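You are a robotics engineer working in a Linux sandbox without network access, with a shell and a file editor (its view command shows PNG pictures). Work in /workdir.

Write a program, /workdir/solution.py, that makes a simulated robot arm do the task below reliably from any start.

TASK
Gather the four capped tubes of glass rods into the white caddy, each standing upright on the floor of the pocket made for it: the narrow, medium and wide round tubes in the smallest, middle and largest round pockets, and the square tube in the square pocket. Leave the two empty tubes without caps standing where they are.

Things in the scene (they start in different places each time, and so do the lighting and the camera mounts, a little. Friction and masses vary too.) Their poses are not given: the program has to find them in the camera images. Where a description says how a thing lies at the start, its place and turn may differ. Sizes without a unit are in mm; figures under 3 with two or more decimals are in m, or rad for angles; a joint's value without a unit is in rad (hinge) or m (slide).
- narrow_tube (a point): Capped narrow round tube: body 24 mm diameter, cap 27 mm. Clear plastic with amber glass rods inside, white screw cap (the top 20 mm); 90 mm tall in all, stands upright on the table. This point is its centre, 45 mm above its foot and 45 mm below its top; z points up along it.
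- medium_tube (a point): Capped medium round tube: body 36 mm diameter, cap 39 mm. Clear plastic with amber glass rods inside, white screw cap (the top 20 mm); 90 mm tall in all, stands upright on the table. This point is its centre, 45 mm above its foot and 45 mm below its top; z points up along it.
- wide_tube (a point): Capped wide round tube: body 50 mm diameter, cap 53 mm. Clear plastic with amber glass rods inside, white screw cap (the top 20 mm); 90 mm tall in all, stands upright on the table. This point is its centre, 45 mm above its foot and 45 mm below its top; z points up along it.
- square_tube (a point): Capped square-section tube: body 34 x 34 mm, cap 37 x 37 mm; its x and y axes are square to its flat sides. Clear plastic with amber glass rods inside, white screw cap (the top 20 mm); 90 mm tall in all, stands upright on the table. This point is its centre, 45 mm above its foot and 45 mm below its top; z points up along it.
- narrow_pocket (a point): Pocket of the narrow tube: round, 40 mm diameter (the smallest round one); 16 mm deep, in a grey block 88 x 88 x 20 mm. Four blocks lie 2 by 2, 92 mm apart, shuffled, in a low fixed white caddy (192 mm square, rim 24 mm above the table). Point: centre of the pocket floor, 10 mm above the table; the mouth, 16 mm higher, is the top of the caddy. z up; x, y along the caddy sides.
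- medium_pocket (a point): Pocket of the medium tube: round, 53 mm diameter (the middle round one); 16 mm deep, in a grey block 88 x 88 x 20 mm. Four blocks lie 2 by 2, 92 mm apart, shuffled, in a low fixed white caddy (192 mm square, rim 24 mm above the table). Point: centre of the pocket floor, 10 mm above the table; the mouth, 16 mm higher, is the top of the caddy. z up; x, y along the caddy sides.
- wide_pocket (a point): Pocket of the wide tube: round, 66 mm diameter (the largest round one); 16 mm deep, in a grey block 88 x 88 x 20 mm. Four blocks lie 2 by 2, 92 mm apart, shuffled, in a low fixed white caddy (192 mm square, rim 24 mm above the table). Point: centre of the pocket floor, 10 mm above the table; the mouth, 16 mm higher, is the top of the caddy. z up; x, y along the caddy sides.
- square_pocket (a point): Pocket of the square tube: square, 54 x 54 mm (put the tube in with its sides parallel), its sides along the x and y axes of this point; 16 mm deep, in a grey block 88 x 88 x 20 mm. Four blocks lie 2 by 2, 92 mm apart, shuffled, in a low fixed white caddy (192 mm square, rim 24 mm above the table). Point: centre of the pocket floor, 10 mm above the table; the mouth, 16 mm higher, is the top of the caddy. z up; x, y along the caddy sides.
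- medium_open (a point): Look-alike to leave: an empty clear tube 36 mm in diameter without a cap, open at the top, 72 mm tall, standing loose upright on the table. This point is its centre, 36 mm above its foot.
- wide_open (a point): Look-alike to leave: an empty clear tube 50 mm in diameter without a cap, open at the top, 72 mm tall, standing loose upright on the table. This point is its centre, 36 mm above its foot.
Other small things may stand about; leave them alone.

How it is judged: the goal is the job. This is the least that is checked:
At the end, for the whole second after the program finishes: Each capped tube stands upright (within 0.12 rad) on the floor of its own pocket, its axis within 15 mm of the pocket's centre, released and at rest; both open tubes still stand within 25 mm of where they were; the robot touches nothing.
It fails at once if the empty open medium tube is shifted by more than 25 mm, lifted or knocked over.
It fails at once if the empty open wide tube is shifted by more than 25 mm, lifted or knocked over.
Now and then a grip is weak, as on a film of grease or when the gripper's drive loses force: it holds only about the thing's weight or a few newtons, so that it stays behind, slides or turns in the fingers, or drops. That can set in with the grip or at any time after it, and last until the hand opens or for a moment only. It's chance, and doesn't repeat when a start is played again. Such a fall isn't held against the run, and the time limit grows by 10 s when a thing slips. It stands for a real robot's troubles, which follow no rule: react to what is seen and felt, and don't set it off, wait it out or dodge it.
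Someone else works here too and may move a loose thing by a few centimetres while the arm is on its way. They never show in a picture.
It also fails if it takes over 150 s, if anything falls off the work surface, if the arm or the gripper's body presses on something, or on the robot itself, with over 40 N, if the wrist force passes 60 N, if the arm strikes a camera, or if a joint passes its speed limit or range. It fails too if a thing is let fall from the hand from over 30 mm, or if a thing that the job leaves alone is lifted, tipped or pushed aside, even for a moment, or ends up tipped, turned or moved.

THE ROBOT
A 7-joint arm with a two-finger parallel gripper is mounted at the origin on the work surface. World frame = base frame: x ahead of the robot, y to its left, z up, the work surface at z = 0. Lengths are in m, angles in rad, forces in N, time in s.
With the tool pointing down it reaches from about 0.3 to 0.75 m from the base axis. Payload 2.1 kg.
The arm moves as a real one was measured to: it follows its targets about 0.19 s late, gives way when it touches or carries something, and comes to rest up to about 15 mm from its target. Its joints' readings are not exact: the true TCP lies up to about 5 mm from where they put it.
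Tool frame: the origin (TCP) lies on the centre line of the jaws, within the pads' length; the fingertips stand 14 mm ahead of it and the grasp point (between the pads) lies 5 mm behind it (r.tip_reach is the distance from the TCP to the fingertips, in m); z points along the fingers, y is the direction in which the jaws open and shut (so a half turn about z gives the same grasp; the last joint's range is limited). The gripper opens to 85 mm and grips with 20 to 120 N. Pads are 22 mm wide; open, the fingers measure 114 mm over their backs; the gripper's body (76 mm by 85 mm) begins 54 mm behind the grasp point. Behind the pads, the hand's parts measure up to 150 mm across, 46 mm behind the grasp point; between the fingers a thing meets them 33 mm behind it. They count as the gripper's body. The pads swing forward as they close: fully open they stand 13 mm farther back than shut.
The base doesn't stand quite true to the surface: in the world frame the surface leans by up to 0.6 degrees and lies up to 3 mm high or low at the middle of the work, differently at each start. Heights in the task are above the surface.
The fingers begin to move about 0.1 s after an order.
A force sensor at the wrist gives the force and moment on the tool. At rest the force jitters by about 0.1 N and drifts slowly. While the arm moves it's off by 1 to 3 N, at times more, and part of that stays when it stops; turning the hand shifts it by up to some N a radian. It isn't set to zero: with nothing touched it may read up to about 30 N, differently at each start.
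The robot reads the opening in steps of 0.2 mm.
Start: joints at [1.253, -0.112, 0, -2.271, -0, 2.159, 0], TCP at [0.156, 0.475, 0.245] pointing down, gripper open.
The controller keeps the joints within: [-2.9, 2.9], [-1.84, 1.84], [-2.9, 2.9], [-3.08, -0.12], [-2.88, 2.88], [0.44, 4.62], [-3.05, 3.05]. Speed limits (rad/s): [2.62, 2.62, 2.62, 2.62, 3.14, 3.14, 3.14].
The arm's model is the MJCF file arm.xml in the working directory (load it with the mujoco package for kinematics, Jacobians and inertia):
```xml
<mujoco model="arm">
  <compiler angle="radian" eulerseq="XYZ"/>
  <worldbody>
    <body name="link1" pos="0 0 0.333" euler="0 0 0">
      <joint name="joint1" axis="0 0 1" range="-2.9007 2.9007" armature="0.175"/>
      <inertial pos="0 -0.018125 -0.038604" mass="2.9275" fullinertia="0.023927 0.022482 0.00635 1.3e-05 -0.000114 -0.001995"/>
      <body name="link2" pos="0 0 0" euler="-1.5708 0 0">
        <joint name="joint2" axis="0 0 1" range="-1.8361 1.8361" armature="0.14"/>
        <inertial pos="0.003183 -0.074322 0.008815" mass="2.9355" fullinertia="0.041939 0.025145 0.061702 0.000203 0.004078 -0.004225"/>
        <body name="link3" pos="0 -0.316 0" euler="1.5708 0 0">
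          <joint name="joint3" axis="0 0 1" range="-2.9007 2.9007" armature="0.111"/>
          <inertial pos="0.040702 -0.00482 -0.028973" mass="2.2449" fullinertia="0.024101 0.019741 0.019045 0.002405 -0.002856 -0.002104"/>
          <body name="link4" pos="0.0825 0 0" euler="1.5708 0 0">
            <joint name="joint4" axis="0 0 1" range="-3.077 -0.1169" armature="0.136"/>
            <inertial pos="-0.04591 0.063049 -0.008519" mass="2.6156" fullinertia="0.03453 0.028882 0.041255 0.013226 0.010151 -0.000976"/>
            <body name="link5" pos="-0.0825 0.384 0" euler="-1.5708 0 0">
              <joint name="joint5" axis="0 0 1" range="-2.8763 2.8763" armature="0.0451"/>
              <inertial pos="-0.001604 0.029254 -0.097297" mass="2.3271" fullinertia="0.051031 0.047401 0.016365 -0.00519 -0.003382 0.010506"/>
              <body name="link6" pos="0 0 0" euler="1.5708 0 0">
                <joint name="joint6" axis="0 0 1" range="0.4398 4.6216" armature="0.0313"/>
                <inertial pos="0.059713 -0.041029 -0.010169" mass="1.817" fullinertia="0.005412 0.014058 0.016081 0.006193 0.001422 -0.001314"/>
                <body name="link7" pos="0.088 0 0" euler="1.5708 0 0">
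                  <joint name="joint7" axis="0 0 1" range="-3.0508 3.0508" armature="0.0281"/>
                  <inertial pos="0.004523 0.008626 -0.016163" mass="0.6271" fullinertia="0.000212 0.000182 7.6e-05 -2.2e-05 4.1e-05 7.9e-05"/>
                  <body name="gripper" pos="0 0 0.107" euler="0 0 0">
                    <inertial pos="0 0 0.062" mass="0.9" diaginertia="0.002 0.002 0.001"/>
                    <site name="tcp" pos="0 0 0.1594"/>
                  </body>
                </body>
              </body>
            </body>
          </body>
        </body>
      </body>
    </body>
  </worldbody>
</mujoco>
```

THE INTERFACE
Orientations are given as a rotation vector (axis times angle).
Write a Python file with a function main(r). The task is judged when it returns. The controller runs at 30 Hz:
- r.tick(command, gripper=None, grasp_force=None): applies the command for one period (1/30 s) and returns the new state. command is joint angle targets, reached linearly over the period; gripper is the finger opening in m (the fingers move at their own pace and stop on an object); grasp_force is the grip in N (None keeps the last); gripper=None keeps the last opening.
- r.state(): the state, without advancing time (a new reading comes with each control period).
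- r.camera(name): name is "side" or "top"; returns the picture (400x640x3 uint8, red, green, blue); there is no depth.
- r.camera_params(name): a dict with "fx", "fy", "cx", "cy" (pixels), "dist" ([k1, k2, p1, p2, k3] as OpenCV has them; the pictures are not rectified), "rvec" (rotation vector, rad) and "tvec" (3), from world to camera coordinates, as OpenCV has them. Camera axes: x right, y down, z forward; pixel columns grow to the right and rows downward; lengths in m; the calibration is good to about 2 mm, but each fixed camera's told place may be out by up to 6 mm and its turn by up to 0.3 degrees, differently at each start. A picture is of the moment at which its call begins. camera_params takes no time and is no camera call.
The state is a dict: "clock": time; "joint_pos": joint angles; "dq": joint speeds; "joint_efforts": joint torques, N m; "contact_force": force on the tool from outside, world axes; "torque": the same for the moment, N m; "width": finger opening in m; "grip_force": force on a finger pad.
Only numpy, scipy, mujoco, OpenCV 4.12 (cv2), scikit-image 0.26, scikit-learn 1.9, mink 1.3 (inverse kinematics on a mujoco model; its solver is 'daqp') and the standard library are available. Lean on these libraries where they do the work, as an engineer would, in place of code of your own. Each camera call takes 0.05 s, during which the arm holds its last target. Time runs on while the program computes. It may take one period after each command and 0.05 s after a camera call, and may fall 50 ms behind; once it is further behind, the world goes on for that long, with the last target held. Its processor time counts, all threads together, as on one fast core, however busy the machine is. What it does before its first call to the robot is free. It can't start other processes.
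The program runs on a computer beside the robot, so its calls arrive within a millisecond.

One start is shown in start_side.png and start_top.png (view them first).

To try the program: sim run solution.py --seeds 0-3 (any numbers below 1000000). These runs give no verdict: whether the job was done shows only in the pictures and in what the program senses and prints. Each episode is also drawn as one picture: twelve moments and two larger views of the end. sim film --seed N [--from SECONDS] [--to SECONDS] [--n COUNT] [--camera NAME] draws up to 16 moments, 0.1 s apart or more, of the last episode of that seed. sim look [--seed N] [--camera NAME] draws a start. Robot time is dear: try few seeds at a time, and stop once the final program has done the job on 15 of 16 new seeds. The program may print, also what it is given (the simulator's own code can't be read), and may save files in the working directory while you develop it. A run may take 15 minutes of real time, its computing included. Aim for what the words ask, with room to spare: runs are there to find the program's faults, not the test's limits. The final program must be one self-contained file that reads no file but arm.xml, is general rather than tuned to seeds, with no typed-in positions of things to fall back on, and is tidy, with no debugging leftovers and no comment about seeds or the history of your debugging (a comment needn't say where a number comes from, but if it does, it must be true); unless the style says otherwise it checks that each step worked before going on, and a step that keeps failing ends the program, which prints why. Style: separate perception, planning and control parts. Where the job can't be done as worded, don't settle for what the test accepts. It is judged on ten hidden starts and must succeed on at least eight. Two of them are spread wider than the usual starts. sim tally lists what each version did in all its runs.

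View /workdir/start_side.png

View /workdir/start_top.png

```bash
cd /workdir; ls -la; sim --help; sim run --help; sim look --help; sim film --help; nproc; python -V
```

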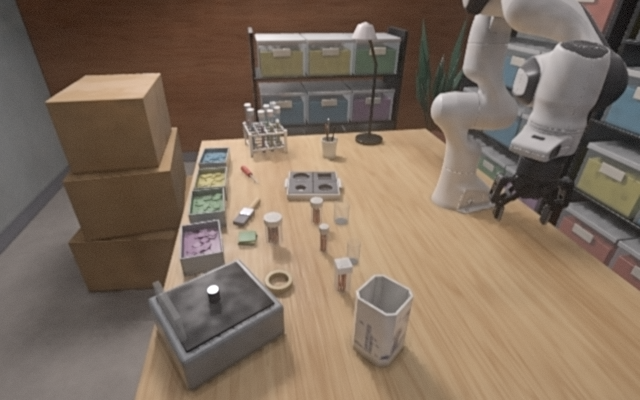

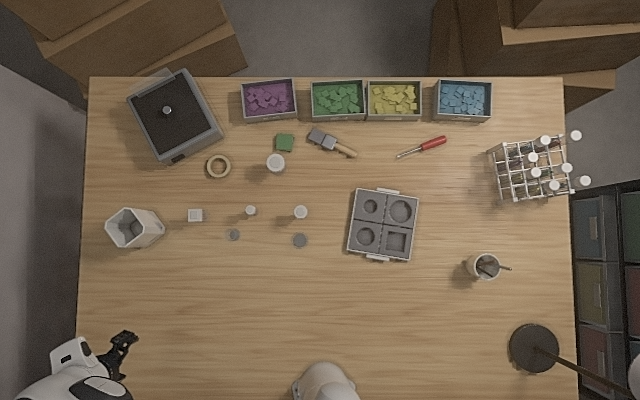

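```text
total 716
drwxr-xr-x  3 agent agent   4096 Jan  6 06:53 .
drwxr-xr-x 23 root  root    4096 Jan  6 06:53 ..
-rw-r--r--  1 agent agent   2518 Jan  1  1970 arm.xml
drwxr-xr-x  2 agent agent   4096 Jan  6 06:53 pics
-rw-r--r--  1 agent agent 336813 Jan  1  1970 start_side.png
-rw-r--r--  1 agent agent 376046 Jan  1  1970 start_top.png
usage: sim [-h] {run,look,film,tally} ...

positional arguments:
  {run,look,film,tally}

options:
  -h, --help            show this help message and exit
usage: sim run [-h] [--seeds SEEDS] [--film] program

positional arguments:
  program

options:
  -h, --help     show this help message and exit
  --seeds SEEDS
  --film
usage: sim look [-h] [--seed SEED] [--camera CAMERA]

options:
  -h, --help       show this help message and exit
  --seed SEED
  --camera CAMERA
usage: sim film [-h] [--seed SEED] [--from START] [--to STOP] [--n N]
                [--camera CAMERA]

options:
  -h, --help       show this help message and exit
  --seed SEED
  --from START
  --to STOP
  --n N
  --camera CAMERA
4
Python 3.13.15
```

```bash
cd /workdir; sim look --seed 1; sim look --seed 2 --camera top; ls pics; sim tally
```

```text
picture: /workdir/pics/look_1.png
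picture: /workdir/pics/look_2.png
look_1.png
look_2.png
no runs yet
```

View /workdir/pics/look_1.png

View /workdir/pics/look_2.png

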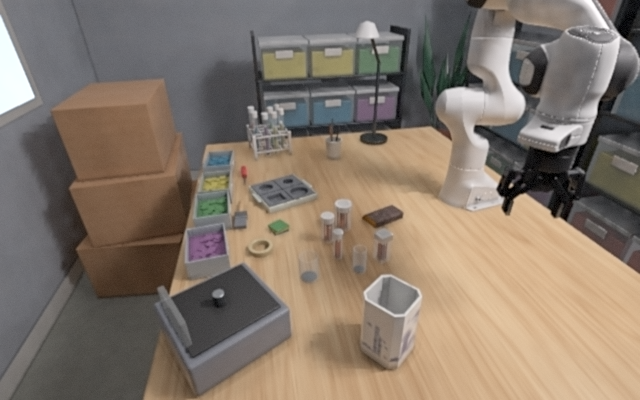

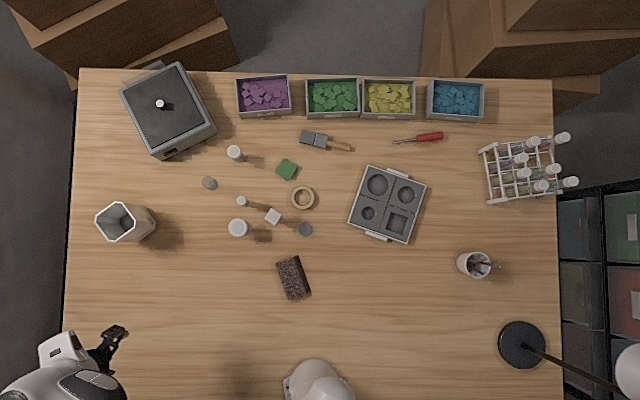

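```bash
cd /workdir; mkdir -p data dev; cat > dev/cap.py <<'E'
import pickle, glob, numpy as np, time
def main(r):
    n=len(glob.glob('data/c*.pkl'))
    d={'state':r.state(),'tip':r.tip_reach}
    for c in ('top','side'):
        d[c]=[r.camera(c) for _ in range(4)]
        d[c+'_p']=r.camera_params(c)
    pickle.dump(d,open('data/c%02d.pkl'%n,'wb'))
    if n<2: print(d['state'],d['top_p'],d['side_p'],r.tip_reach)
E
time sim run dev/cap.py --seeds 0-11; ls data pics
```

```text
seed 0: ran (1.7 s)
  peaks (forces smoothed over 0.04 s; joint_speed as a share of its limit): {'wrist_N': 0.05, 'joint_speed': 0.0}
  printed:
    {'clock': 0.0, 'joint_pos': array([ 1.25299322e+00, -1.12544638e-01, -9.49973602e-04, -2.27005436e+00,
           -1.33075954e-08,  2.15933177e+00,  1.29567835e-05]), 'dq': array([-1.26112835e-03,  2.41381506e-04, -6.92611558e-04,  8.21964966e-05,
            6.27052741e-04,  1.58639165e-03, -1.92467140e-04]), 'joint_efforts': array([ 3.53379981e-02, -2.65315472e+01, -4.83788010e-03,  2.26413306e+01,
            6.58478263e-01,  2.31358132e+00, -6.12557351e-02]), 'contact_force': array([  4.09014582,   7.66551841, -12.82725639]), 'torque': array([ 0.19188879, -0.24793967, -0.0898026 ]), 'grip_force': 0.0, 'width': 0.08547} {'fx': 397.144208362168, 'fy': 397.144208362168, 'cx': 312.8187444032197, 'cy': 205.68423438991914, 'dist': array([0.00997123, 0.        , 0.        , 0.        , 0.        ]), 'rvec': array([ 2.17087563, -2.18719473,  0.08381134]), 'tvec': array([0.01705031, 0.53104442, 1.16408052])} {'fx': 356.44581038406574, 'fy': 356.44581038406574, 'cx': 315.42617941836903, 'cy': 201.23979226179628, 'dist': array([0.00460572, 0.        , 0.        , 0.        , 0.        ]), 'rvec': array([ 0.18171574,  2.64102637, -1.51667428]), 'tvec': array([0.52032974, 0.01739518, 1.26124343])} 0.014
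seed 1: ran (1.7 s)
  peaks (forces smoothed over 0.04 s; joint_speed as a share of its limit): {'wrist_N': 0.09, 'joint_speed': 0.0}
  printed:
    {'clock': 0.0, 'joint_pos': array([ 1.25300143e+00, -1.12530123e-01, -9.65022958e-04, -2.27006119e+00,
            2.37126441e-06,  2.15935393e+00, -3.53826898e-06]), 'dq': array([-9.47271661e-04, -1.07516239e-04,  1.04228117e-03,  2.80591632e-04,
            5.09142766e-04,  8.76064316e-04,  9.41023210e-05]), 'joint_efforts': array([ -0.12087844, -26.28925161,  -0.17036325,  22.74318202,
             0.68210339,   2.34040674,  -0.06196452]), 'contact_force': array([ 1.08744404, -7.44732366, -3.31144703]), 'torque': array([-0.07951769,  0.01318566, -0.08091572]), 'grip_force': 0.0, 'width': 0.08547} {'fx': 397.144208362168, 'fy': 397.144208362168, 'cx': 312.8187444032197, 'cy': 205.68423438991914, 'dist': array([0.00997123, 0.        , 0.        , 0.        , 0.        ]), 'rvec': array([ 2.15708423, -2.20113862,  0.08800146]), 'tvec': array([0.03846727, 0.52640767, 1.18288345])} {'fx': 356.44581038406574, 'fy': 356.44581038406574, 'cx': 315.42617941836903, 'cy': 201.23979226179628, 'dist': array([0.00460572, 0.        , 0.        , 0.        , 0.        ]), 'rvec': array([ 0.2399439 ,  2.64842597, -1.52309245]), 'tvec': array([ 0.51339939, -0.01026323,  1.28323058])} 0.014
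seed 2: ran (1.7 s)
  peaks (forces smoothed over 0.04 s; joint_speed as a share of its limit): {'wrist_N': 0.04, 'joint_speed': 0.0}
  printed:
    {'clock': 0.0, 'joint_pos': array([ 1.25301261e+00, -1.12538224e-01, -9.56283854e-04, -2.27005533e+00,
           -6.71138856e-06,  2.15936011e+00,  1.72521015e-06]), 'dq': array([ 0.00066531,  0.00074929,  0.00098594, -0.00108373,  0.00075313,
           -0.00011528,  0.00032412]), 'joint_efforts': array([ 7.37486594e-02, -2.65789557e+01,  1.33498990e-02,  2.26241096e+01,
            6.64894587e-01,  2.31123596e+00, -8.79107091e-02]), 'contact_force': array([ -0.30755963,  -2.72314966, -11.04514573]), 'torque': array([ 0.08942311,  0.16050919, -0.0440797 ]), 'grip_force': 0.0, 'width': 0.08547} {'fx': 397.144208362168, 'fy': 397.144208362168, 'cx': 312.8187444032197, 'cy': 205.68423438991914, 'dist': array([0.00997123, 0.        , 0.        , 0.        , 0.        ]), 'rvec': array([ 2.2023148 , -2.16870652,  0.11536262]), 'tvec': array([0.00583742, 0.53329943, 1.18443485])} {'fx': 356.44581038406574, 'fy': 356.44581038406574, 'cx': 315.42617941836903, 'cy': 201.23979226179628, 'dist': array([0.00460572, 0.        , 0.        , 0.        , 0.        ]), 'rvec': array([ 0.17933888,  2.67562445, -1.50028989]), 'tvec': array([0.53701284, 0.00744072, 1.28284307])} 0.014
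seed 3: ran (1.7 s)
  peaks (forces smoothed over 0.04 s; joint_speed as a share of its limit): {'wrist_N': 0.05, 'joint_speed': 0.0}
  printed:
    {'clock': 0.0, 'joint_pos': array([ 1.25300445e+00, -1.12539213e-01, -9.74793923e-04, -2.27005711e+00,
            1.33195244e-05,  2.15934900e+00,  4.53183647e-06]), 'dq': array([ 2.12678007e-04,  5.08733013e-04, -1.39856060e-04, -7.23921903e-04,
           -2.24856427e-05, -7.58919402e-04, -3.30957922e-05]), 'joint_efforts': array([  0.3395953 , -26.53388945,   0.29199276,  22.61260427,
             0.6679775 ,   2.32811415,  -0.05691094]), 'contact_force': array([3.66059797, 0.08478613, 0.53620898]), 'torque': array([ 0.00141293, -0.05402212, -0.03310828]), 'grip_force': 0.0, 'width': 0.08547} {'fx': 397.144208362168, 'fy': 397.144208362168, 'cx': 312.8187444032197, 'cy': 205.68423438991914, 'dist': array([0.00997123, 0.        , 0.        , 0.        , 0.        ]), 'rvec': array([ 2.20745395, -2.15697506,  0.0578362 ]), 'tvec': array([0.0274719 , 0.51038691, 1.19332277])} {'fx': 356.44581038406574, 'fy': 356.44581038406574, 'cx': 315.42617941836903, 'cy': 201.23979226179628, 'dist': array([0.00460572, 0.        , 0.        , 0.        , 0.        ]), 'rvec': array([ 0.19609998,  2.63336652, -1.56281823]), 'tvec': array([0.50516679, 0.02686878, 1.27050085])} 0.014
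seed 4: ran (1.7 s)
  peaks (forces smoothed over 0.04 s; joint_speed as a share of its limit): {'wrist_N': 0.05, 'joint_speed': 0.0}
  printed:
    {'clock': 0.0, 'joint_pos': array([ 1.25300329e+00, -1.12529762e-01, -9.59702592e-04, -2.27004813e+00,
            4.03909147e-06,  2.15934906e+00, -1.34678666e-05]), 'dq': array([-2.64082709e-04, -2.13201774e-04, -7.11761997e-04, -4.31391676e-04,
            1.16484788e-04, -3.30669938e-04, -2.00356424e-05]), 'joint_efforts': array([ -0.04515531, -26.3219506 ,  -0.12568537,  22.72198919,
             0.656119  ,   2.36595566,  -0.09434816]), 'contact_force': array([-9.22325013, -0.86193209, -2.73786428]), 'torque': array([ 0.01805848,  0.27974523, -0.09081167]), 'grip_force': 0.0, 'width': 0.08547} {'fx': 397.144208362168, 'fy': 397.144208362168, 'cx': 312.8187444032197, 'cy': 205.68423438991914, 'dist': array([0.00997123, 0.        , 0.        , 0.        , 0.        ]), 'rvec': array([ 2.1823745 , -2.15769882,  0.08023075]), 'tvec': array([0.02710336, 0.53296297, 1.18589519])} {'fx': 356.44581038406574, 'fy': 356.44581038406574, 'cx': 315.42617941836903, 'cy': 201.23979226179628, 'dist': array([0.00460572, 0.        , 0.        , 0.        , 0.        ]), 'rvec': array([ 0.24688866,  2.6272963 , -1.49897129]), 'tvec': array([0.4948245 , 0.01500165, 1.28631476])} 0.014
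seed 5: ran (1.7 s)
  peaks (forces smoothed over 0.04 s; joint_speed as a share of its limit): {'wrist_N': 0.06, 'joint_speed': 0.0}
  printed:
    {'clock': 0.0, 'joint_pos': array([ 1.25300514e+00, -1.12547398e-01, -9.60799290e-04, -2.27006889e+00,
            5.51715095e-06,  2.15933828e+00, -1.58779733e-05]), 'dq': array([-5.06753808e-04, -9.63887803e-04,  5.63858727e-05, -3.46260460e-04,
            2.31953932e-04, -1.50626572e-03, -5.83341401e-04]), 'joint_efforts': array([  0.03061553, -26.62973778,  -0.02867599,  22.58141683,
             0.64729292,   2.30310361,  -0.05099721]), 'contact_force': array([ 1.67269397, -8.98655509, -1.78658907]), 'torque': array([-0.52762216, -0.16906533,  0.37817586]), 'grip_force': 0.0, 'width': 0.08547} {'fx': 397.144208362168, 'fy': 397.144208362168, 'cx': 312.8187444032197, 'cy': 205.68423438991914, 'dist': array([0.00997123, 0.        , 0.        , 0.        , 0.        ]), 'rvec': array([ 2.17023665, -2.20492433,  0.09268361]), 'tvec': array([0.02452018, 0.51820347, 1.17621807])} {'fx': 356.44581038406574, 'fy': 356.44581038406574, 'cx': 315.42617941836903, 'cy': 201.23979226179628, 'dist': array([0.00460572, 0.        , 0.        , 0.        , 0.        ]), 'rvec': array([ 0.23416637,  2.65788097, -1.53583088]), 'tvec': array([0.51198944, 0.01178065, 1.27231921])} 0.014
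seed 6: ran (1.7 s)
  peaks (forces smoothed over 0.04 s; joint_speed as a share of its limit): {'wrist_N': 0.04, 'joint_speed': 0.0}
  printed:
    {'clock': 0.0, 'joint_pos': array([ 1.25299227e+00, -1.12541960e-01, -9.63920667e-04, -2.27005848e+00,
           -9.50930686e-06,  2.15935899e+00, -1.65038107e-06]), 'dq': array([ 9.44134519e-05, -3.63149725e-04, -1.53406102e-04,  3.28107255e-04,
            2.13115468e-04, -3.45444568e-04,  2.47164522e-04]), 'joint_efforts': array([ -0.08275502, -26.35667486,  -0.16740949,  22.69617999,
             0.63864196,   2.34000378,  -0.07908331]), 'contact_force': array([-3.92056698, 10.2630143 ,  1.12627704]), 'torque': array([0.27504391, 0.09529545, 0.09087454]), 'grip_force': 0.0, 'width': 0.08547} {'fx': 397.144208362168, 'fy': 397.144208362168, 'cx': 312.8187444032197, 'cy': 205.68423438991914, 'dist': array([0.00997123, 0.        , 0.        , 0.        , 0.        ]), 'rvec': array([ 2.20670195, -2.17872407,  0.06274537]), 'tvec': array([0.00388785, 0.53297138, 1.18921331])} {'fx': 356.44581038406574, 'fy': 356.44581038406574, 'cx': 315.42617941836903, 'cy': 201.23979226179628, 'dist': array([0.00460572, 0.        , 0.        , 0.        , 0.        ]), 'rvec': array([ 0.19545918,  2.61216999, -1.5301405 ]), 'tvec': array([0.49970015, 0.04466216, 1.27782835])} 0.014
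seed 7: ran (1.7 s)
  peaks (forces smoothed over 0.04 s; joint_speed as a share of its limit): {'wrist_N': 0.04, 'joint_speed': 0.0}
  printed:
    {'clock': 0.0, 'joint_pos': array([ 1.25299537e+00, -1.12539479e-01, -9.63784919e-04, -2.27007261e+00,
            3.97051416e-06,  2.15934089e+00, -2.04877928e-06]), 'dq': array([ 1.37631429e-04, -4.33421071e-05,  8.45412509e-04, -1.04573142e-03,
            2.51839132e-04, -7.22031100e-05, -6.20449580e-05]), 'joint_efforts': array([  0.19044758, -26.64844165,   0.0711176 ,  22.63356822,
             0.65113301,   2.27872745,  -0.05935637]), 'contact_force': array([ 2.16917181, -7.19622006,  0.77356474]), 'torque': array([-0.16346112, -0.04075144,  0.02585057]), 'grip_force': 0.0, 'width': 0.08547} {'fx': 397.144208362168, 'fy': 397.144208362168, 'cx': 312.8187444032197, 'cy': 205.68423438991914, 'dist': array([0.00997123, 0.        , 0.        , 0.        , 0.        ]), 'rvec': array([ 2.19109877, -2.12880048,  0.08027777]), 'tvec': array([0.02196121, 0.52588811, 1.1600335 ])} {'fx': 356.44581038406574, 'fy': 356.44581038406574, 'cx': 315.42617941836903, 'cy': 201.23979226179628, 'dist': array([0.00460572, 0.        , 0.        , 0.        , 0.        ]), 'rvec': array([ 0.25758186,  2.68541219, -1.48833045]), 'tvec': array([ 0.50105727, -0.02956926,  1.26398992])} 0.014
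seed 8: ran (1.7 s)
  peaks (forces smoothed over 0.04 s; joint_speed as a share of its limit): {'wrist_N': 0.03, 'joint_speed': 0.0}
seed 9: ran (1.7 s)
  peaks (forces smoothed over 0.04 s; joint_speed as a share of its limit): {'wrist_N': 0.04, 'joint_speed': 0.0}
seed 10: ran (1.7 s)
  peaks (forces smoothed over 0.04 s; joint_speed as a share of its limit): {'wrist_N': 0.04, 'joint_speed': 0.0}
seed 11: ran (1.7 s)
  peaks (forces smoothed over 0.04 s; joint_speed as a share of its limit): {'wrist_N': 0.04, 'joint_speed': 0.0}
12 run
data:
c00.pkl
c01.pkl
c02.pkl

pics:
look_1.png
look_2.png

real	1m14.696s
user	0m0.057s
sys	0m0.008s
```

```bash
cd /workdir; rm data/*; cat > dev/cap.py <<'E'
import pickle, numpy as np
def main(r):
    d={'state':r.state()}
    for c in ('top','side'):
        d[c]=[r.camera(c) for _ in range(3)]
        d[c+'_p']=r.camera_params(c)
    n='%06d'%(int(abs(d['top_p']['tvec'][0])*1e8)%1000000)
    pickle.dump(d,open('data/c%s.pkl'%n,'wb')); print(n)
E
sim run dev/cap.py --seeds 0-15 > dev/cap.log; python - <<'E'
import re,os
t=open('dev/cap.log').read()
for s,n in re.findall(r'seed (\d+):.*?printed:\s+(\d+)',t,re.S): os.rename(f'data/c{n}.pkl',f'data/s{int(s):02d}.pkl')
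E
ls data
cat > dev/m.py <<'E'
import pickle,glob,cv2,numpy as np
fs=sorted(glob.glob('data/s*.pkl'))
D=[pickle.load(open(f,'rb')) for f in fs]
for k in range(2):
  ims=[cv2.resize(d['top'][0][70:330,110:500],None,fx=1.3,fy=1.3,interpolation=cv2.INTER_CUBIC) for d in D[8*k:8*k+8]]+[np.zeros((338,507,3),np.uint8)]
  cv2.imwrite(f'pics/m{k}.png',np.vstack([np.hstack(ims[i*3:i*3+3]) for i in range(3)])[...,::-1])
d=D[0]
print(np.std(d['top'][0].astype(float)-d['top'][1])/1.414,np.std(d['side'][0].astype(float)-d['side'][1])/1.414)
for c in('top','side'):
  R=cv2.Rodrigues(d[c+'_p']['rvec'])[0];print(-R.T@d[c+'_p']['tvec'])
cv2.imwrite('pics/z.png',np.vstack([cv2.resize(np.mean(d['top'],0)[140:275,170:430].astype(np.uint8),None,fx=5,fy=5,interpolation=cv2.INTER_CUBIC),cv2.resize(np.mean(d['side'],0)[165:300,180:440].astype(np.uint8),None,fx=5,fy=5,interpolation=cv2.INTER_CUBIC)])[...,::-1])
E
python dev/m.py
```

View /workdir/pics/m0.png

View /workdir/pics/m1.png

View /workdir/pics/z.png

```text
s00.pkl
s01.pkl
s02.pkl
s03.pkl
s04.pkl
s05.pkl
s06.pkl
s07.pkl
s08.pkl
s09.pkl
s10.pkl
s11.pkl
s12.pkl
s13.pkl
s14.pkl
s15.pkl
2.3853691312706853 1.6263624650469874
[0.43637774 0.0096994  1.20285607]
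[0.68685399 0.99080476 0.63899775]
```

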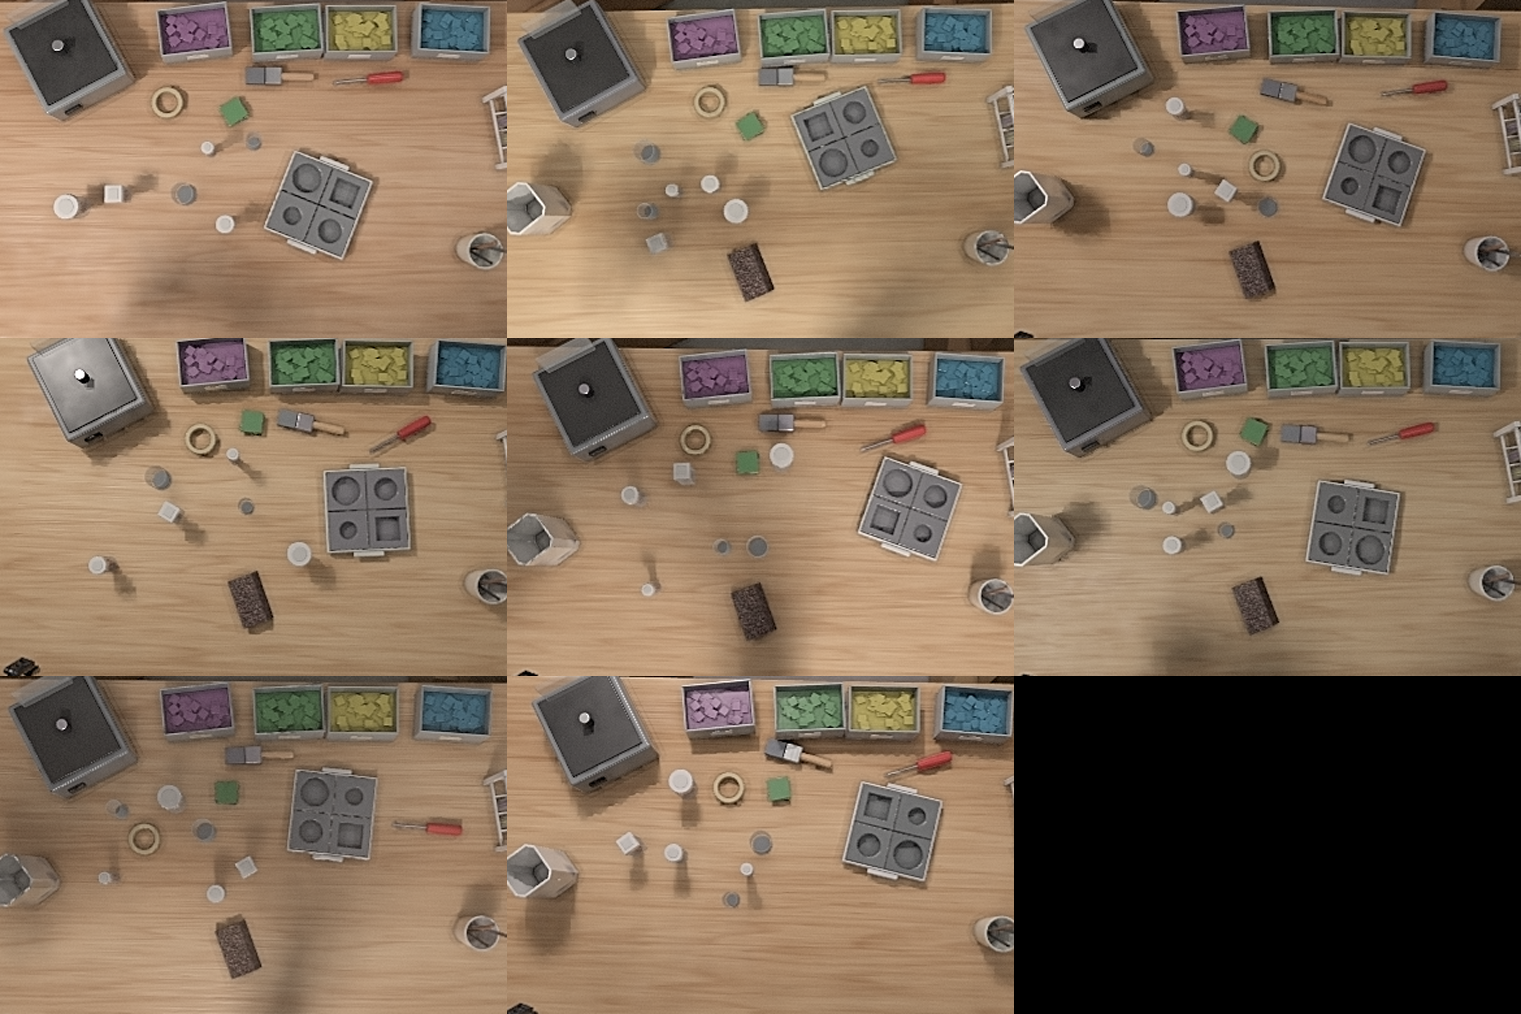

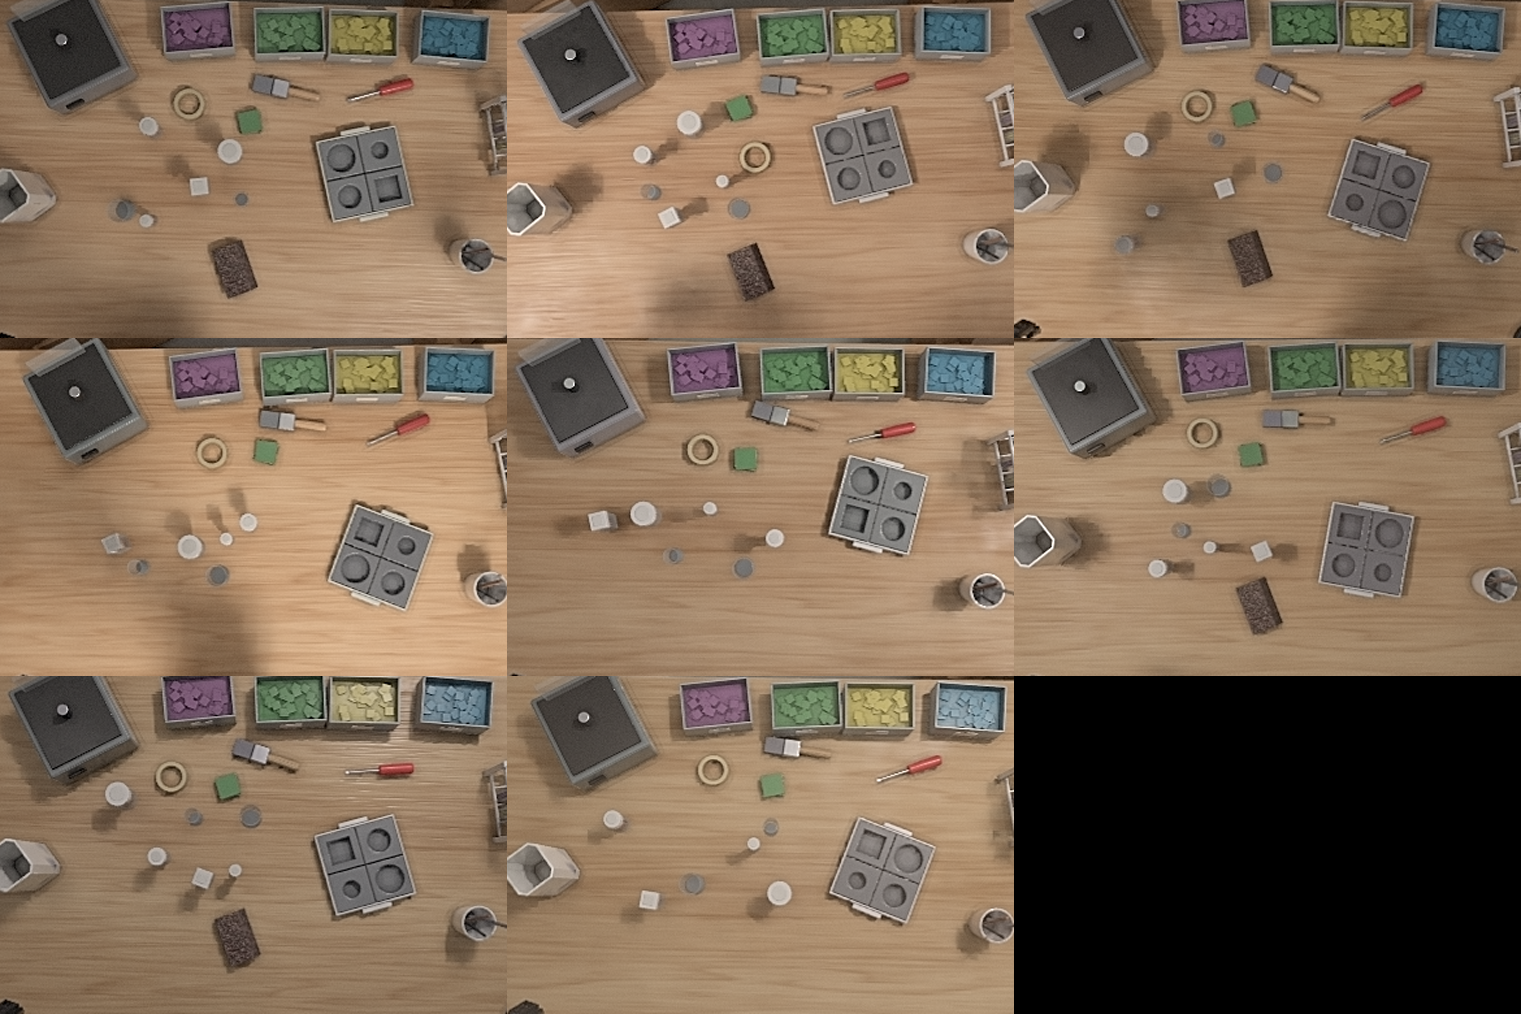

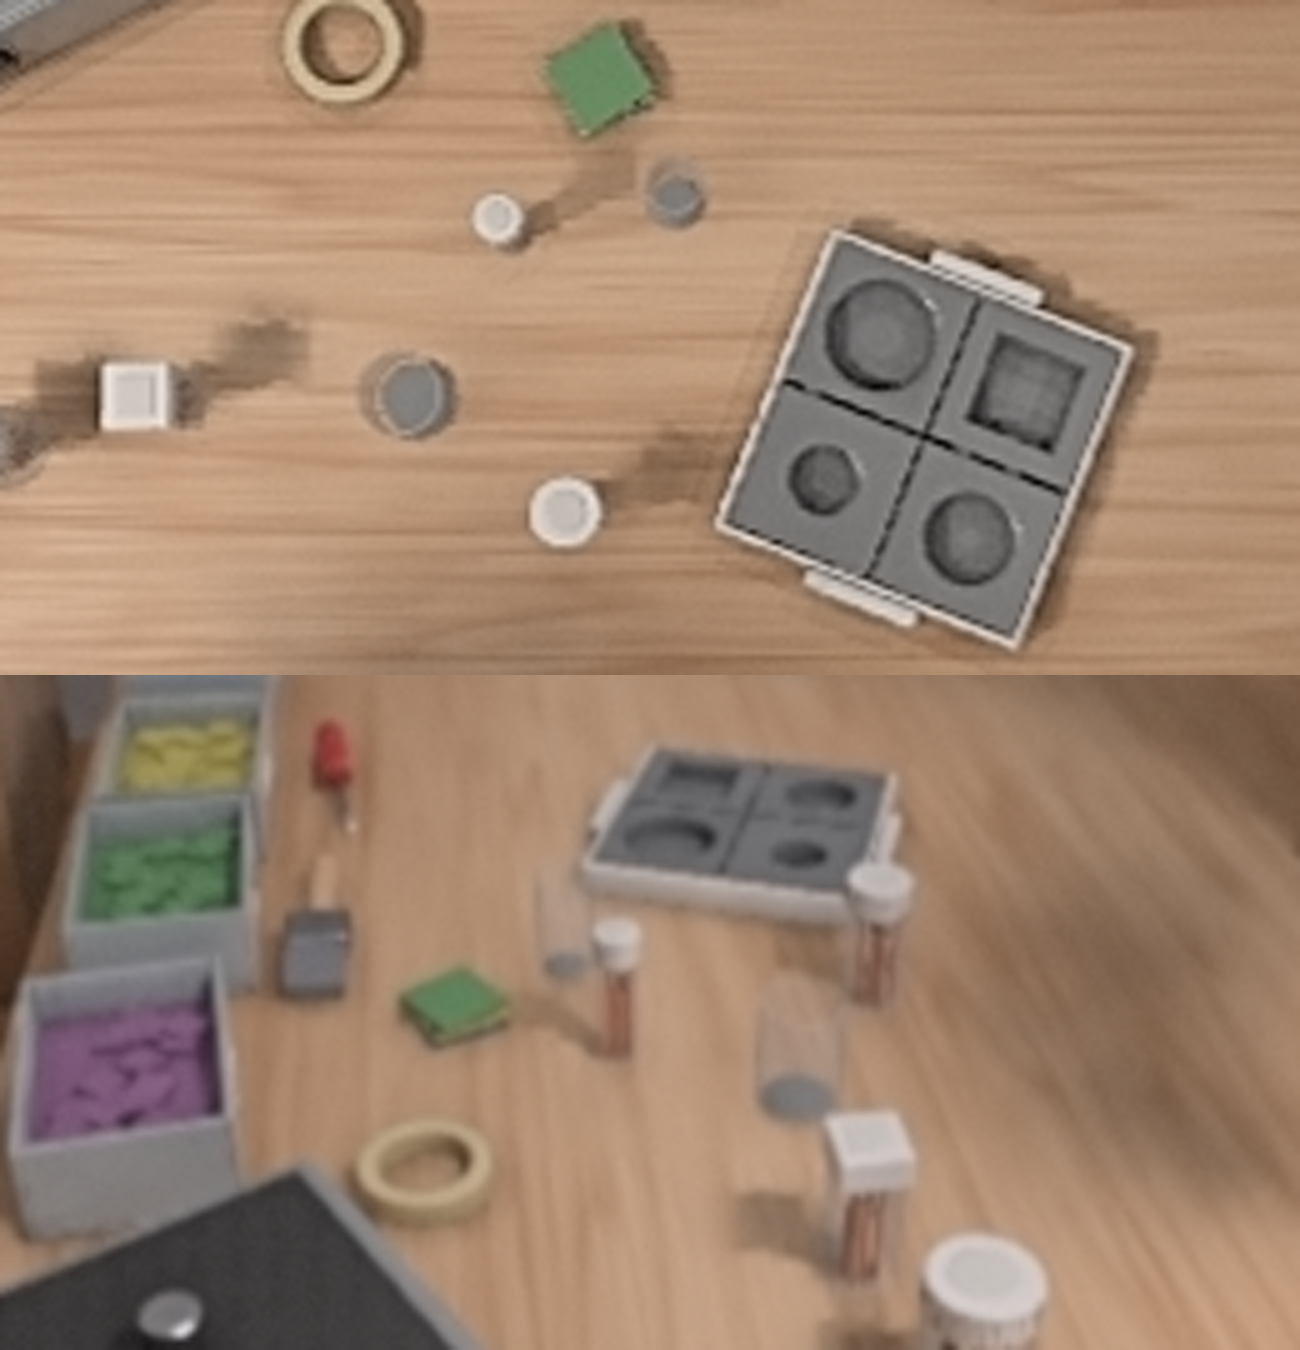

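```bash
cd /workdir; cat > dev/exp1.py <<'E'
import pickle, numpy as np, mujoco, mink
from scipy.spatial.transform import Rotation as Rot, Slerp
m=mujoco.MjModel.from_xml_path('arm.xml'); cfg=mink.Configuration(m); d=mujoco.MjData(m)
def fk(q):
    d.qpos[:]=q; mujoco.mj_kinematics(m,d); return d.site_xpos[0].copy(), d.site_xmat[0].reshape(3,3).copy()
ft=mink.FrameTask('tcp','site',1.,.5); pt=mink.PostureTask(m,cost=[1e-3,1e-3,2e-2,1e-3,1e-3,1e-3,1e-3]); pt.set_target(np.array([0,0,0,-2.2,0,2.2,0.]))
def ik(p,R,q):
    cfg.update(q); ft.set_target(mink.SE3.from_rotation_and_translation(mink.SO3.from_matrix(R),p))
    for _ in range(3): cfg.integrate_inplace(mink.solve_ik(cfg,[ft,pt],1.,'daqp',1e-6),1.)
    return cfg.q.copy()
def down(yaw,tilt=0): return (Rot.from_euler('z',yaw)*Rot.from_euler('y',-tilt)*Rot.from_euler('x',np.pi)).as_matrix()
def main(r):
    s=r.state(); q=s['joint_pos'].copy(); p,R=fk(q); print(p,R.round(2)); log=[]; shots=[]
    def tick(qc,g=None):
        s=r.tick(qc,gripper=g); log.append(dict(s,cmd=qc.copy(),ref=q.copy())); return s
    def go(p1,R1,T,g=None,I=True):
        nonlocal p,R,q
        sl=Slerp([0,1],Rot.from_matrix([R,R1])); n=int(T*30); p1=np.array(p1)
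        for i in range(1,n+1):
            u=i/n; u=u**3*(10-15*u+6*u*u); q=ik(p+(p1-p)*u,sl(u).as_matrix(),q); s=tick(q+b,g)
        p,R=p1,R1
        for i in range(15): s=tick(q+b)
        e0=fk(s['joint_pos'])[0]-p; es=[]
        for i in range(30):
            b[:]+=0.08*(q-s['joint_pos']); s=tick(q+b)
            if i%5==4: es.append(np.linalg.norm(fk(s['joint_pos'])[0]-p)*1e3)
        print((e0*1e3).round(1),np.round(es,1),(b*1e3).round(1),s['contact_force'].round(1))
        shots.append(dict(s=s,top=r.camera('top'),side=r.camera('side')))
        b[:]=0
    b=np.zeros(7)
    go([.2,.45,.3],R,.7)
    go([.5,.2,.2],down(0),1.6)
    go([.5,.2,.15],down(np.pi/2),1.6,.05)
    go([.5,.2,.15],down(.4,.6),1.6,.05)
    go([.5,-.12,.15],down(-.2,.6),1.6,.0)
    go([.5,-.12,.15],down(np.pi/2),1.8,.085)
    go([.5,-.12,.12],down(np.pi/2),1.,.03)
    pickle.dump(dict(log=log,shots=shots,top_p=r.camera_params('top'),side_p=r.camera_params('side')),open('data/e1.pkl','wb'))
E
sim run dev/exp1.py --seeds 0
cat > dev/v1.py <<'E'
import pickle,cv2,numpy as np,sys
sys.path.insert(0,'dev'); from exp1 import fk
D=pickle.load(open('data/e1.pkl','rb'))
rows=[]
for c in('top','side'):
  P=D[c+'_p'];K=np.array([[P['fx'],0,P['cx']],[0,P['fy'],P['cy']],[0,0,1]]);row=[]
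  for s in D['shots'][1:]:
    p,R=fk(s['s']['joint_pos']);u=cv2.projectPoints(p[None],P['rvec'],P['tvec'],K,P['dist'])[0].ravel()
    im=cv2.resize(cv2.getRectSubPix(s[c],(100,80),tuple(map(float,u))),None,fx=5,fy=5,interpolation=cv2.INTER_CUBIC);cv2.circle(im,(250,200),3,(255,0,0),-1);row.append(im)
  rows+= [np.hstack(row[:3]),np.hstack(row[3:])]
cv2.imwrite('pics/z.png',np.vstack(rows)[...,::-1])
L=D['log']
for l in L[66:150:3]: print(round(l['clock'],2),((l['ref']-l['joint_pos'])*1e3).round(1),l['contact_force'].round(1))
print([ (l['width'],round(l['grip_force'],1)) for l in L[158:180]])
E
python dev/v1.py; python -c "import matplotlib"
```

View /workdir/pics/z.png

```text
seed 0: ran (22.46 s, 0.06 s of it while the program computed)
  peaks (forces smoothed over 0.04 s; joint_speed as a share of its limit): {'wrist_N': 1.64, 'joint_speed': 0.72}
  printed:
    [0.15681066 0.47522702 0.24613724] [[ 0.31  0.95  0.  ]
     [ 0.95 -0.31  0.  ]
     [ 0.   -0.   -1.  ]]
    [4.4 3.7 0.3] [5.4 3.6 1.8 1.5 1.7 1.7] [-10.6  -3.   14.3   6.1   2.3 -27.3 -10.2] [  4.1   8.1 -13.4]
    [-2.8 -3.1  1.1] [4.3 3.9 3.  2.  0.9 0.2] [-16.4  13.5  19.1   7.8  -0.2  15.3  19.3] [  5.3   6.2 -13.2]
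    [ 0.2 -0.   3.8] [3.8 3.1 1.5 0.2 0.4 0.4] [  0.9  -1.4  -0.3 -17.5  -0.7  28.5 -11. ] [  3.3   7.7 -12.6]
    [-1.1 -0.3  1.4] [2.  2.  1.8 1.1 0.6 0.7] [  7.9  17.2   5.7  17.9  33.1  29.1 -23.6] [  5.2   6.8 -11.7]
    [ 3.3 -2.3  2.5] [4.6 3.2 1.1 1.2 1.8 2.1] [-19.5 -17.4  16.5 -24.7 -25.9 -23.3  32.5] [  5.3   5.6 -12. ]
    [1.1 1.  0.3] [1.3 0.9 0.8 0.6 0.4 0.5] [ -0.6  11.7   2.8  18.5 -16.5 -27.1  -3.2] [  3.5   7.7 -12.9]
    [-0.4 -0.   2.6] [2.7 2.8 1.9 0.6 0.2 0.4] [ -1.4  -1.8   1.5 -17.9   1.1  30.3   1.3] [  3.3   7.9 -12.8]
seed 0 drawn, picture: /workdir/pics/film_29_0.png
1 run
2.33 [-4.5 -1.2  2.7  2.5  0.9 -2.5 -0.7] [  4.2   8.3 -13.4]
2.43 [-8.3 -2.5  2.8 -0.1  0.9 -1.1  1.7] [  4.1   8.2 -13.5]
2.53 [-22.6  -7.    3.4 -10.    0.9   4.2  11.2] [  3.1   8.  -13.1]
2.63 [-47.6 -15.2   3.7 -29.1   1.   15.   29.9] [  3.4   8.  -13.1]
2.73 [-79.5 -24.8   4.  -54.1   1.   31.7  50.6] [  3.8   9.3 -14. ]
2.83 [-113.8  -31.3    5.   -75.5    1.    53.1   69.1] [  3.3   9.9 -12.6]
2.93 [-145.3  -28.9    7.1  -83.5    0.9   68.    85.8] [  3.5   9.8 -12.2]
3.03 [-168.8  -14.1   10.3  -74.7    0.8   74.9  100.8] [ 4.8  7.4 -9.7]
3.13 [-180.4   14.5   14.1  -49.5    0.7   76.3  114.2] [  4.2   8.3 -12.9]
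3.23 [-178.2   50.8   17.7  -14.5    0.5   73.2  125.2] [  6.2   6.3 -13.8]
3.33 [-163.1   81.9   20.    19.7    0.3   65.3  131.5] [  6.2   5.4 -14.2]
3.43 [-138.7  100.9   20.7   49.9    0.2   50.   130.9] [  5.4   6.8 -10.6]
3.53 [-1.092e+02  1.050e+02  2.080e+01  7.030e+01  1.000e-01  3.300e+01
  1.219e+02] [  7.4   5.9 -15.8]
3.63 [-78.9  93.1  20.7  72.3  -0.   20.7 105.2] [  4.7   5.3 -15.8]
3.73 [-50.8  70.   20.6  58.9  -0.1  13.6  83.5] [  6.1   5.3 -13. ]
3.83 [-28.1  43.4  20.6  38.5  -0.1  10.4  61.1] [  7.2   5.1 -12.7]
3.93 [-14.5  22.   20.6  20.3  -0.1   9.9  43.5] [  5.4   6.2 -13.9]
4.03 [-11.3  10.8  20.5  10.1  -0.1   9.9  32.7] [  5.5   6.3 -12.9]
4.13 [-11.3   7.5  18.4   6.3  -0.1   9.9  25.6] [  5.8   5.2 -13.2]
4.23 [-11.3   7.4  15.9   5.2  -0.1   9.9  21.4] [  5.6   6.  -12.8]
4.33 [-11.3   7.4  14.7   4.8  -0.1   9.9  19.5] [  5.5   6.2 -13.2]
4.43 [-11.3   7.4  14.7   4.7  -0.1   9.9  19.1] [  5.5   6.1 -13.4]
4.53 [-11.3   7.4  14.7   4.7  -0.1   9.9  18.5] [  5.6   6.2 -13.4]
4.63 [-11.3   7.4  14.3   4.5  -0.1   9.9  15.9] [  5.6   6.1 -13.3]
4.73 [-10.6   7.4  12.6   4.1  -0.1   9.8  12. ] [  5.6   5.9 -12.9]
4.83 [-8.9  7.3  9.7  3.8 -0.1  8.5  8. ] [  5.5   6.  -13.3]
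4.93 [-6.7  6.8  6.7  3.5 -0.1  6.6  4.6] [  5.7   6.5 -13.1]
5.03 [-4.5  5.6  4.1  2.9 -0.1  4.5  2.2] [  5.5   6.  -13.3]
[(0.08547, 0.0), (0.08547, 0.0), (0.08547, 0.0), (0.08547, 0.0), (0.081955, 0.0), (0.0777, 0.0), (0.07326, 0.0), (0.068635, 0.0), (0.06382499999999999, 0.0), (0.059015, 0.0), (0.05402, 0.0), (0.050505, 0.0), (0.050135, 0.0), (0.04995, 0.0), (0.04995, 0.0), (0.04995, 0.0), (0.04995, 0.0), (0.04995, 0.0), (0.04995, 0.0), (0.04995, 0.0), (0.04995, 0.0), (0.04995, 0.0)]
Traceback (most recent call last):
  File "<string>", line 1, in <module>
    import matplotlib
ModuleNotFoundError: No module named 'matplotlib'
```

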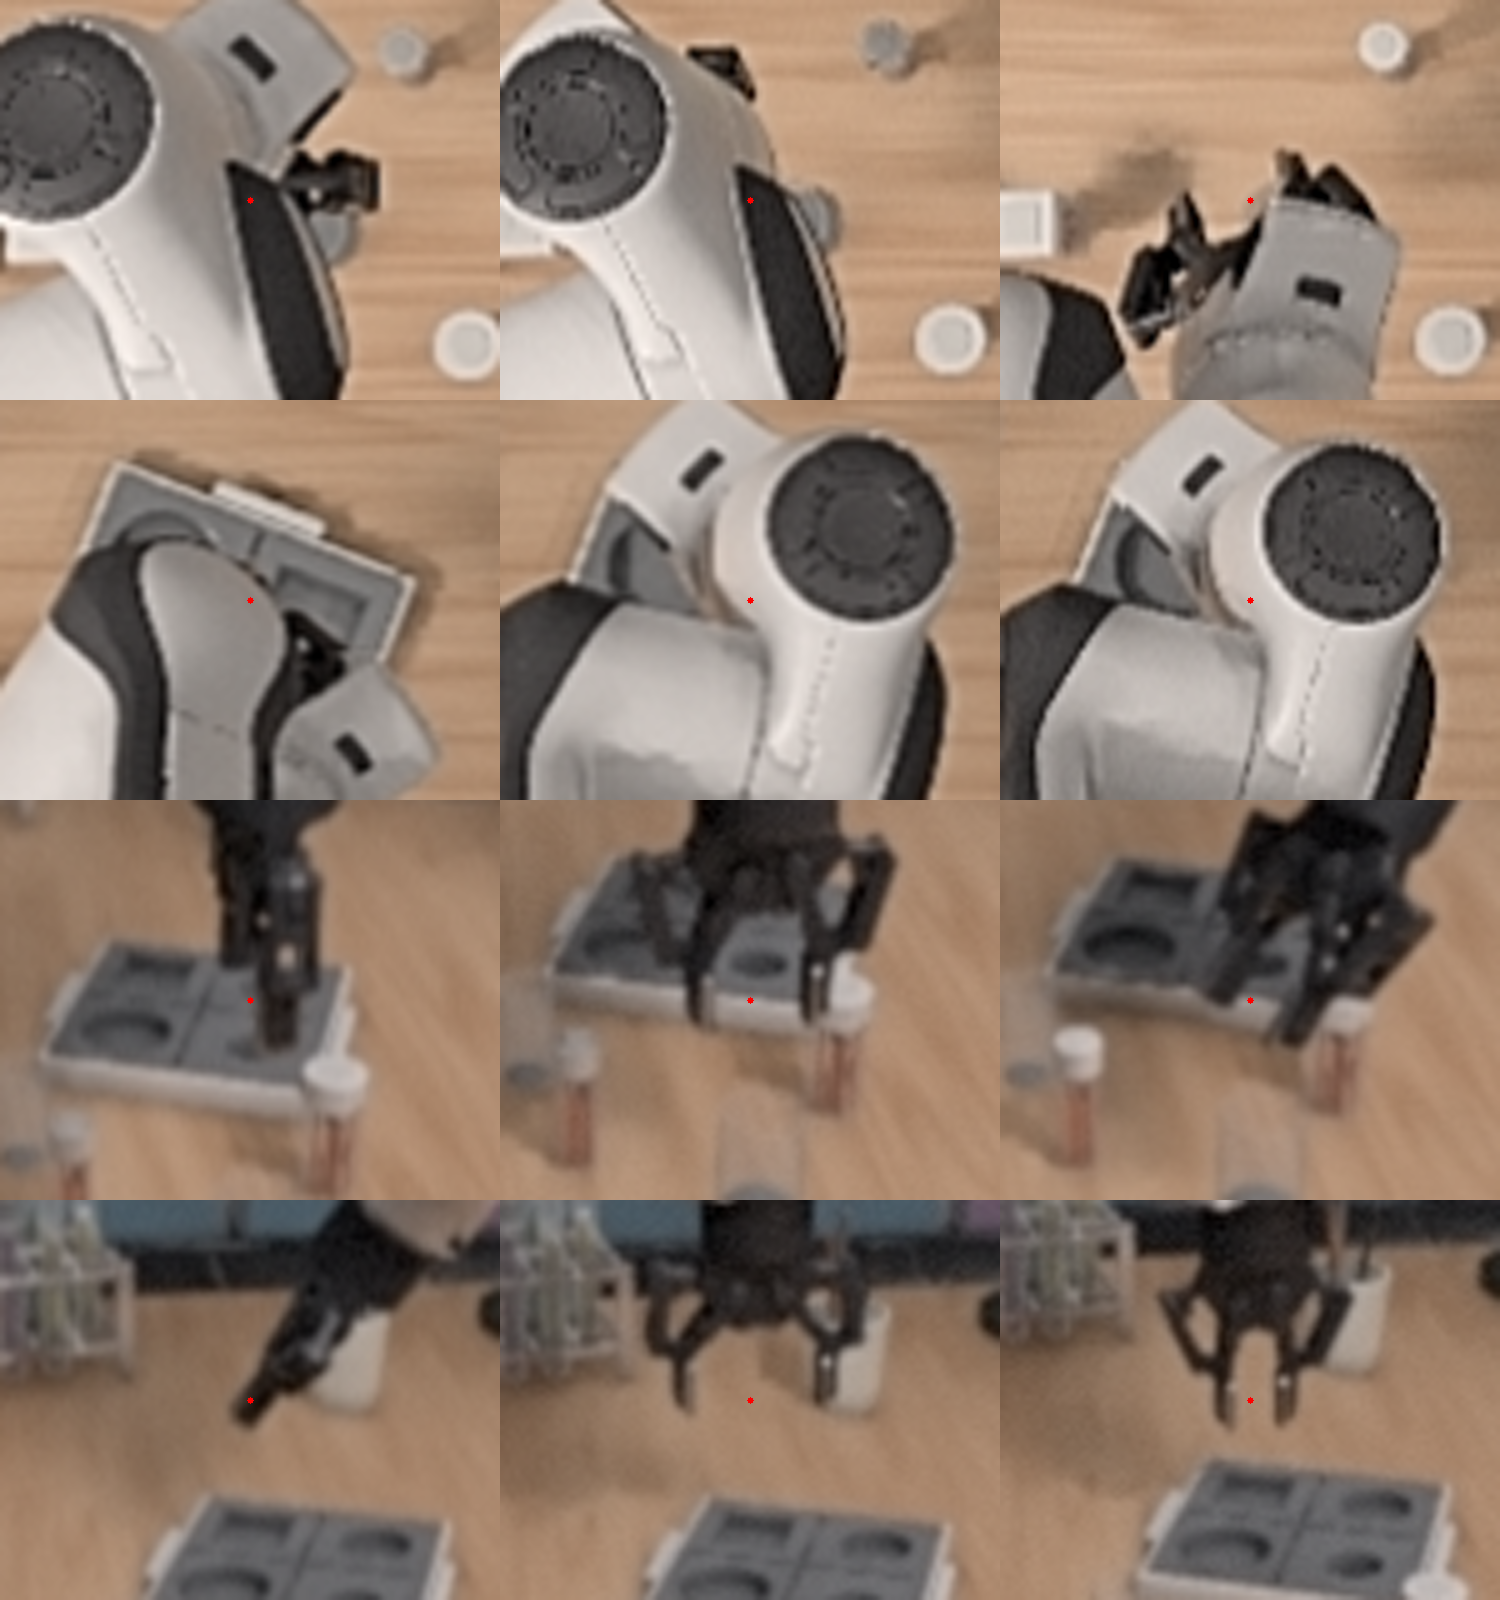

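```bash
cd /workdir; cat > dev/id.py <<'E'
import pickle,numpy as np
np.set_printoptions(suppress=True,precision=3,linewidth=160)
L=pickle.load(open('data/e1.pkl','rb'))['log']
t=np.array([l['clock'] for l in L]);q=np.array([l['joint_pos'] for l in L]);c=np.array([l['cmd'] for l in L]);dq=np.array([l['dq'] for l in L])
a=np.gradient(dq,t,axis=0)
for j in range(7):
  best=[]
  for d in np.arange(0,.2,.01):
    e=np.interp(t-d,t,c[:,j])-q[:,j]; k=abs(dq[:,j])>.01
    A=np.c_[dq[:,j],a[:,j],np.sign(dq[:,j]),np.ones(len(t))][k];x,res=np.linalg.lstsq(A,e[k],rcond=None)[:2]
    best.append((np.sqrt(res[0]/k.sum())*1e3,d,*x[:2],x[2]*1e3,x[3]*1e3))
  print(j,np.array(min(best)), np.array(best[0]))
for i in range(len(L)-48,len(L),2): print(((c-q)[i]*1e3).round(1),((L[i]['ref']-q[i])*1e3).round(1))
E
python dev/id.py
```

```text
0 [ 4.389  0.05   0.128  0.009  9.439 -2.804] [ 5.308  0.     0.17   0.016 10.519 -3.393]
1 [ 9.983  0.02   0.184  0.023 17.209 -7.18 ] [10.032  0.     0.196  0.027 17.298 -6.91 ]
2 [ 5.795  0.19   0.066  0.011  1.278 10.472] [ 6.589  0.     0.108  0.014  1.719 11.813]
3 [ 8.269  0.08   0.151  0.005 14.546 -4.828] [ 9.475  0.     0.208  0.02  15.987 -3.988]
4 [36.221  0.19   0.023 -0.007 16.555  9.699] [40.63   0.     0.209  0.013 19.614 10.041]
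5 [ 5.385  0.05   0.115  0.008 25.641 -1.709] [ 5.74   0.     0.161  0.014 25.985 -1.84 ]
6 [ 9.14   0.05   0.142  0.005 19.593  5.187] [10.826  0.     0.184  0.013 21.079  4.118]
[ -0.6   9.7   0.6 -13.7   0.5  35.6   0.5] [ -0.6   9.7   0.6 -13.7   0.5  35.6   0.5]
[ -0.6   4.6   0.6 -13.6   0.4  31.4   0.5] [ -0.6   4.6   0.6 -13.6   0.4  31.4   0.5]
[ -0.6   1.2   0.6 -13.6   0.4  28.7   0.5] [ -0.6   1.2   0.6 -13.6   0.4  28.7   0.5]
[ -0.6  -0.5   0.6 -13.6   0.4  27.5   0.5] [ -0.6  -0.5   0.6 -13.6   0.4  27.5   0.5]
[ -0.6  -0.7   0.6 -13.6   0.5  27.3   0.5] [ -0.6  -0.7   0.6 -13.6   0.5  27.3   0.5]
[ -0.6  -0.8   0.6 -13.6   0.5  27.1   0.5] [ -0.6  -0.8   0.6 -13.6   0.5  27.1   0.5]
[ -0.6  -0.7   0.6 -13.6   0.4  27.    0.5] [ -0.6  -0.7   0.6 -13.6   0.4  27.    0.5]
[ -0.6  -0.8   0.6 -13.6   0.4  27.    0.5] [ -0.6  -0.8   0.6 -13.6   0.4  27.    0.5]
[ -0.6  -0.8   0.6 -13.6   0.4  26.9   0.5] [ -0.6  -0.8   0.6 -13.6   0.4  26.9   0.5]
[ -0.6  -0.8   0.7 -14.7   0.5  29.1   0.6] [ -0.6  -0.8   0.6 -13.6   0.4  26.9   0.5]
[ -0.7  -0.9   0.8 -16.9   0.6  33.3   0.6] [ -0.6  -0.8   0.6 -13.6   0.4  26.9   0.5]
[ -0.8  -1.1   0.9 -19.1   0.6  36.6   0.7] [ -0.6  -0.8   0.6 -13.6   0.5  25.9   0.5]
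[ -0.9  -1.2   1.  -21.1   0.7  38.7   0.8] [ -0.6  -0.7   0.6 -13.5   0.4  23.9   0.5]
[ -1.   -1.3   1.1 -22.5   0.8  39.5   0.9] [ -0.6  -0.8   0.6 -12.7   0.4  20.9   0.5]
[ -1.1  -1.4   1.2 -23.1   0.8  39.2   1. ] [ -0.6  -0.7   0.6 -11.3   0.4  17.4   0.5]
[ -1.2  -1.5   1.3 -23.    0.9  38.2   1.1] [-0.6 -0.8  0.6 -9.5  0.4 13.8  0.5]
[ -1.3  -1.7   1.4 -22.4   1.   36.8   1.1] [-0.6 -0.8  0.6 -7.5  0.4 10.4  0.5]
[ -1.4  -1.8   1.5 -21.5   1.   35.3   1.2] [-0.6 -0.7  0.6 -5.5  0.4  7.3  0.5]
[ -1.5  -1.9   1.6 -20.5   1.1  33.9   1.3] [-0.6 -0.7  0.6 -3.7  0.4  4.8  0.5]
[ -1.5  -2.    1.7 -19.6   1.2  32.6   1.4] [-0.6 -0.7  0.6 -2.3  0.4  2.9  0.5]
[ -1.6  -2.1   1.8 -18.9   1.3  31.6   1.5] [-0.6 -0.8  0.6 -1.2  0.4  1.4  0.5]
[ -1.7  -2.3   1.9 -18.3   1.3  30.8   1.6] [-0.6 -0.8  0.6 -0.5  0.5  0.4  0.5]
[ -1.8  -2.4   2.  -18.    1.4  30.2   1.7] [-0.6 -0.8  0.6 -0.1  0.5 -0.2  0.5]
[ -1.9  -2.5   2.1 -17.8   1.5  29.8   1.7] [-0.6 -0.8  0.6  0.1  0.4 -0.5  0.5]
```

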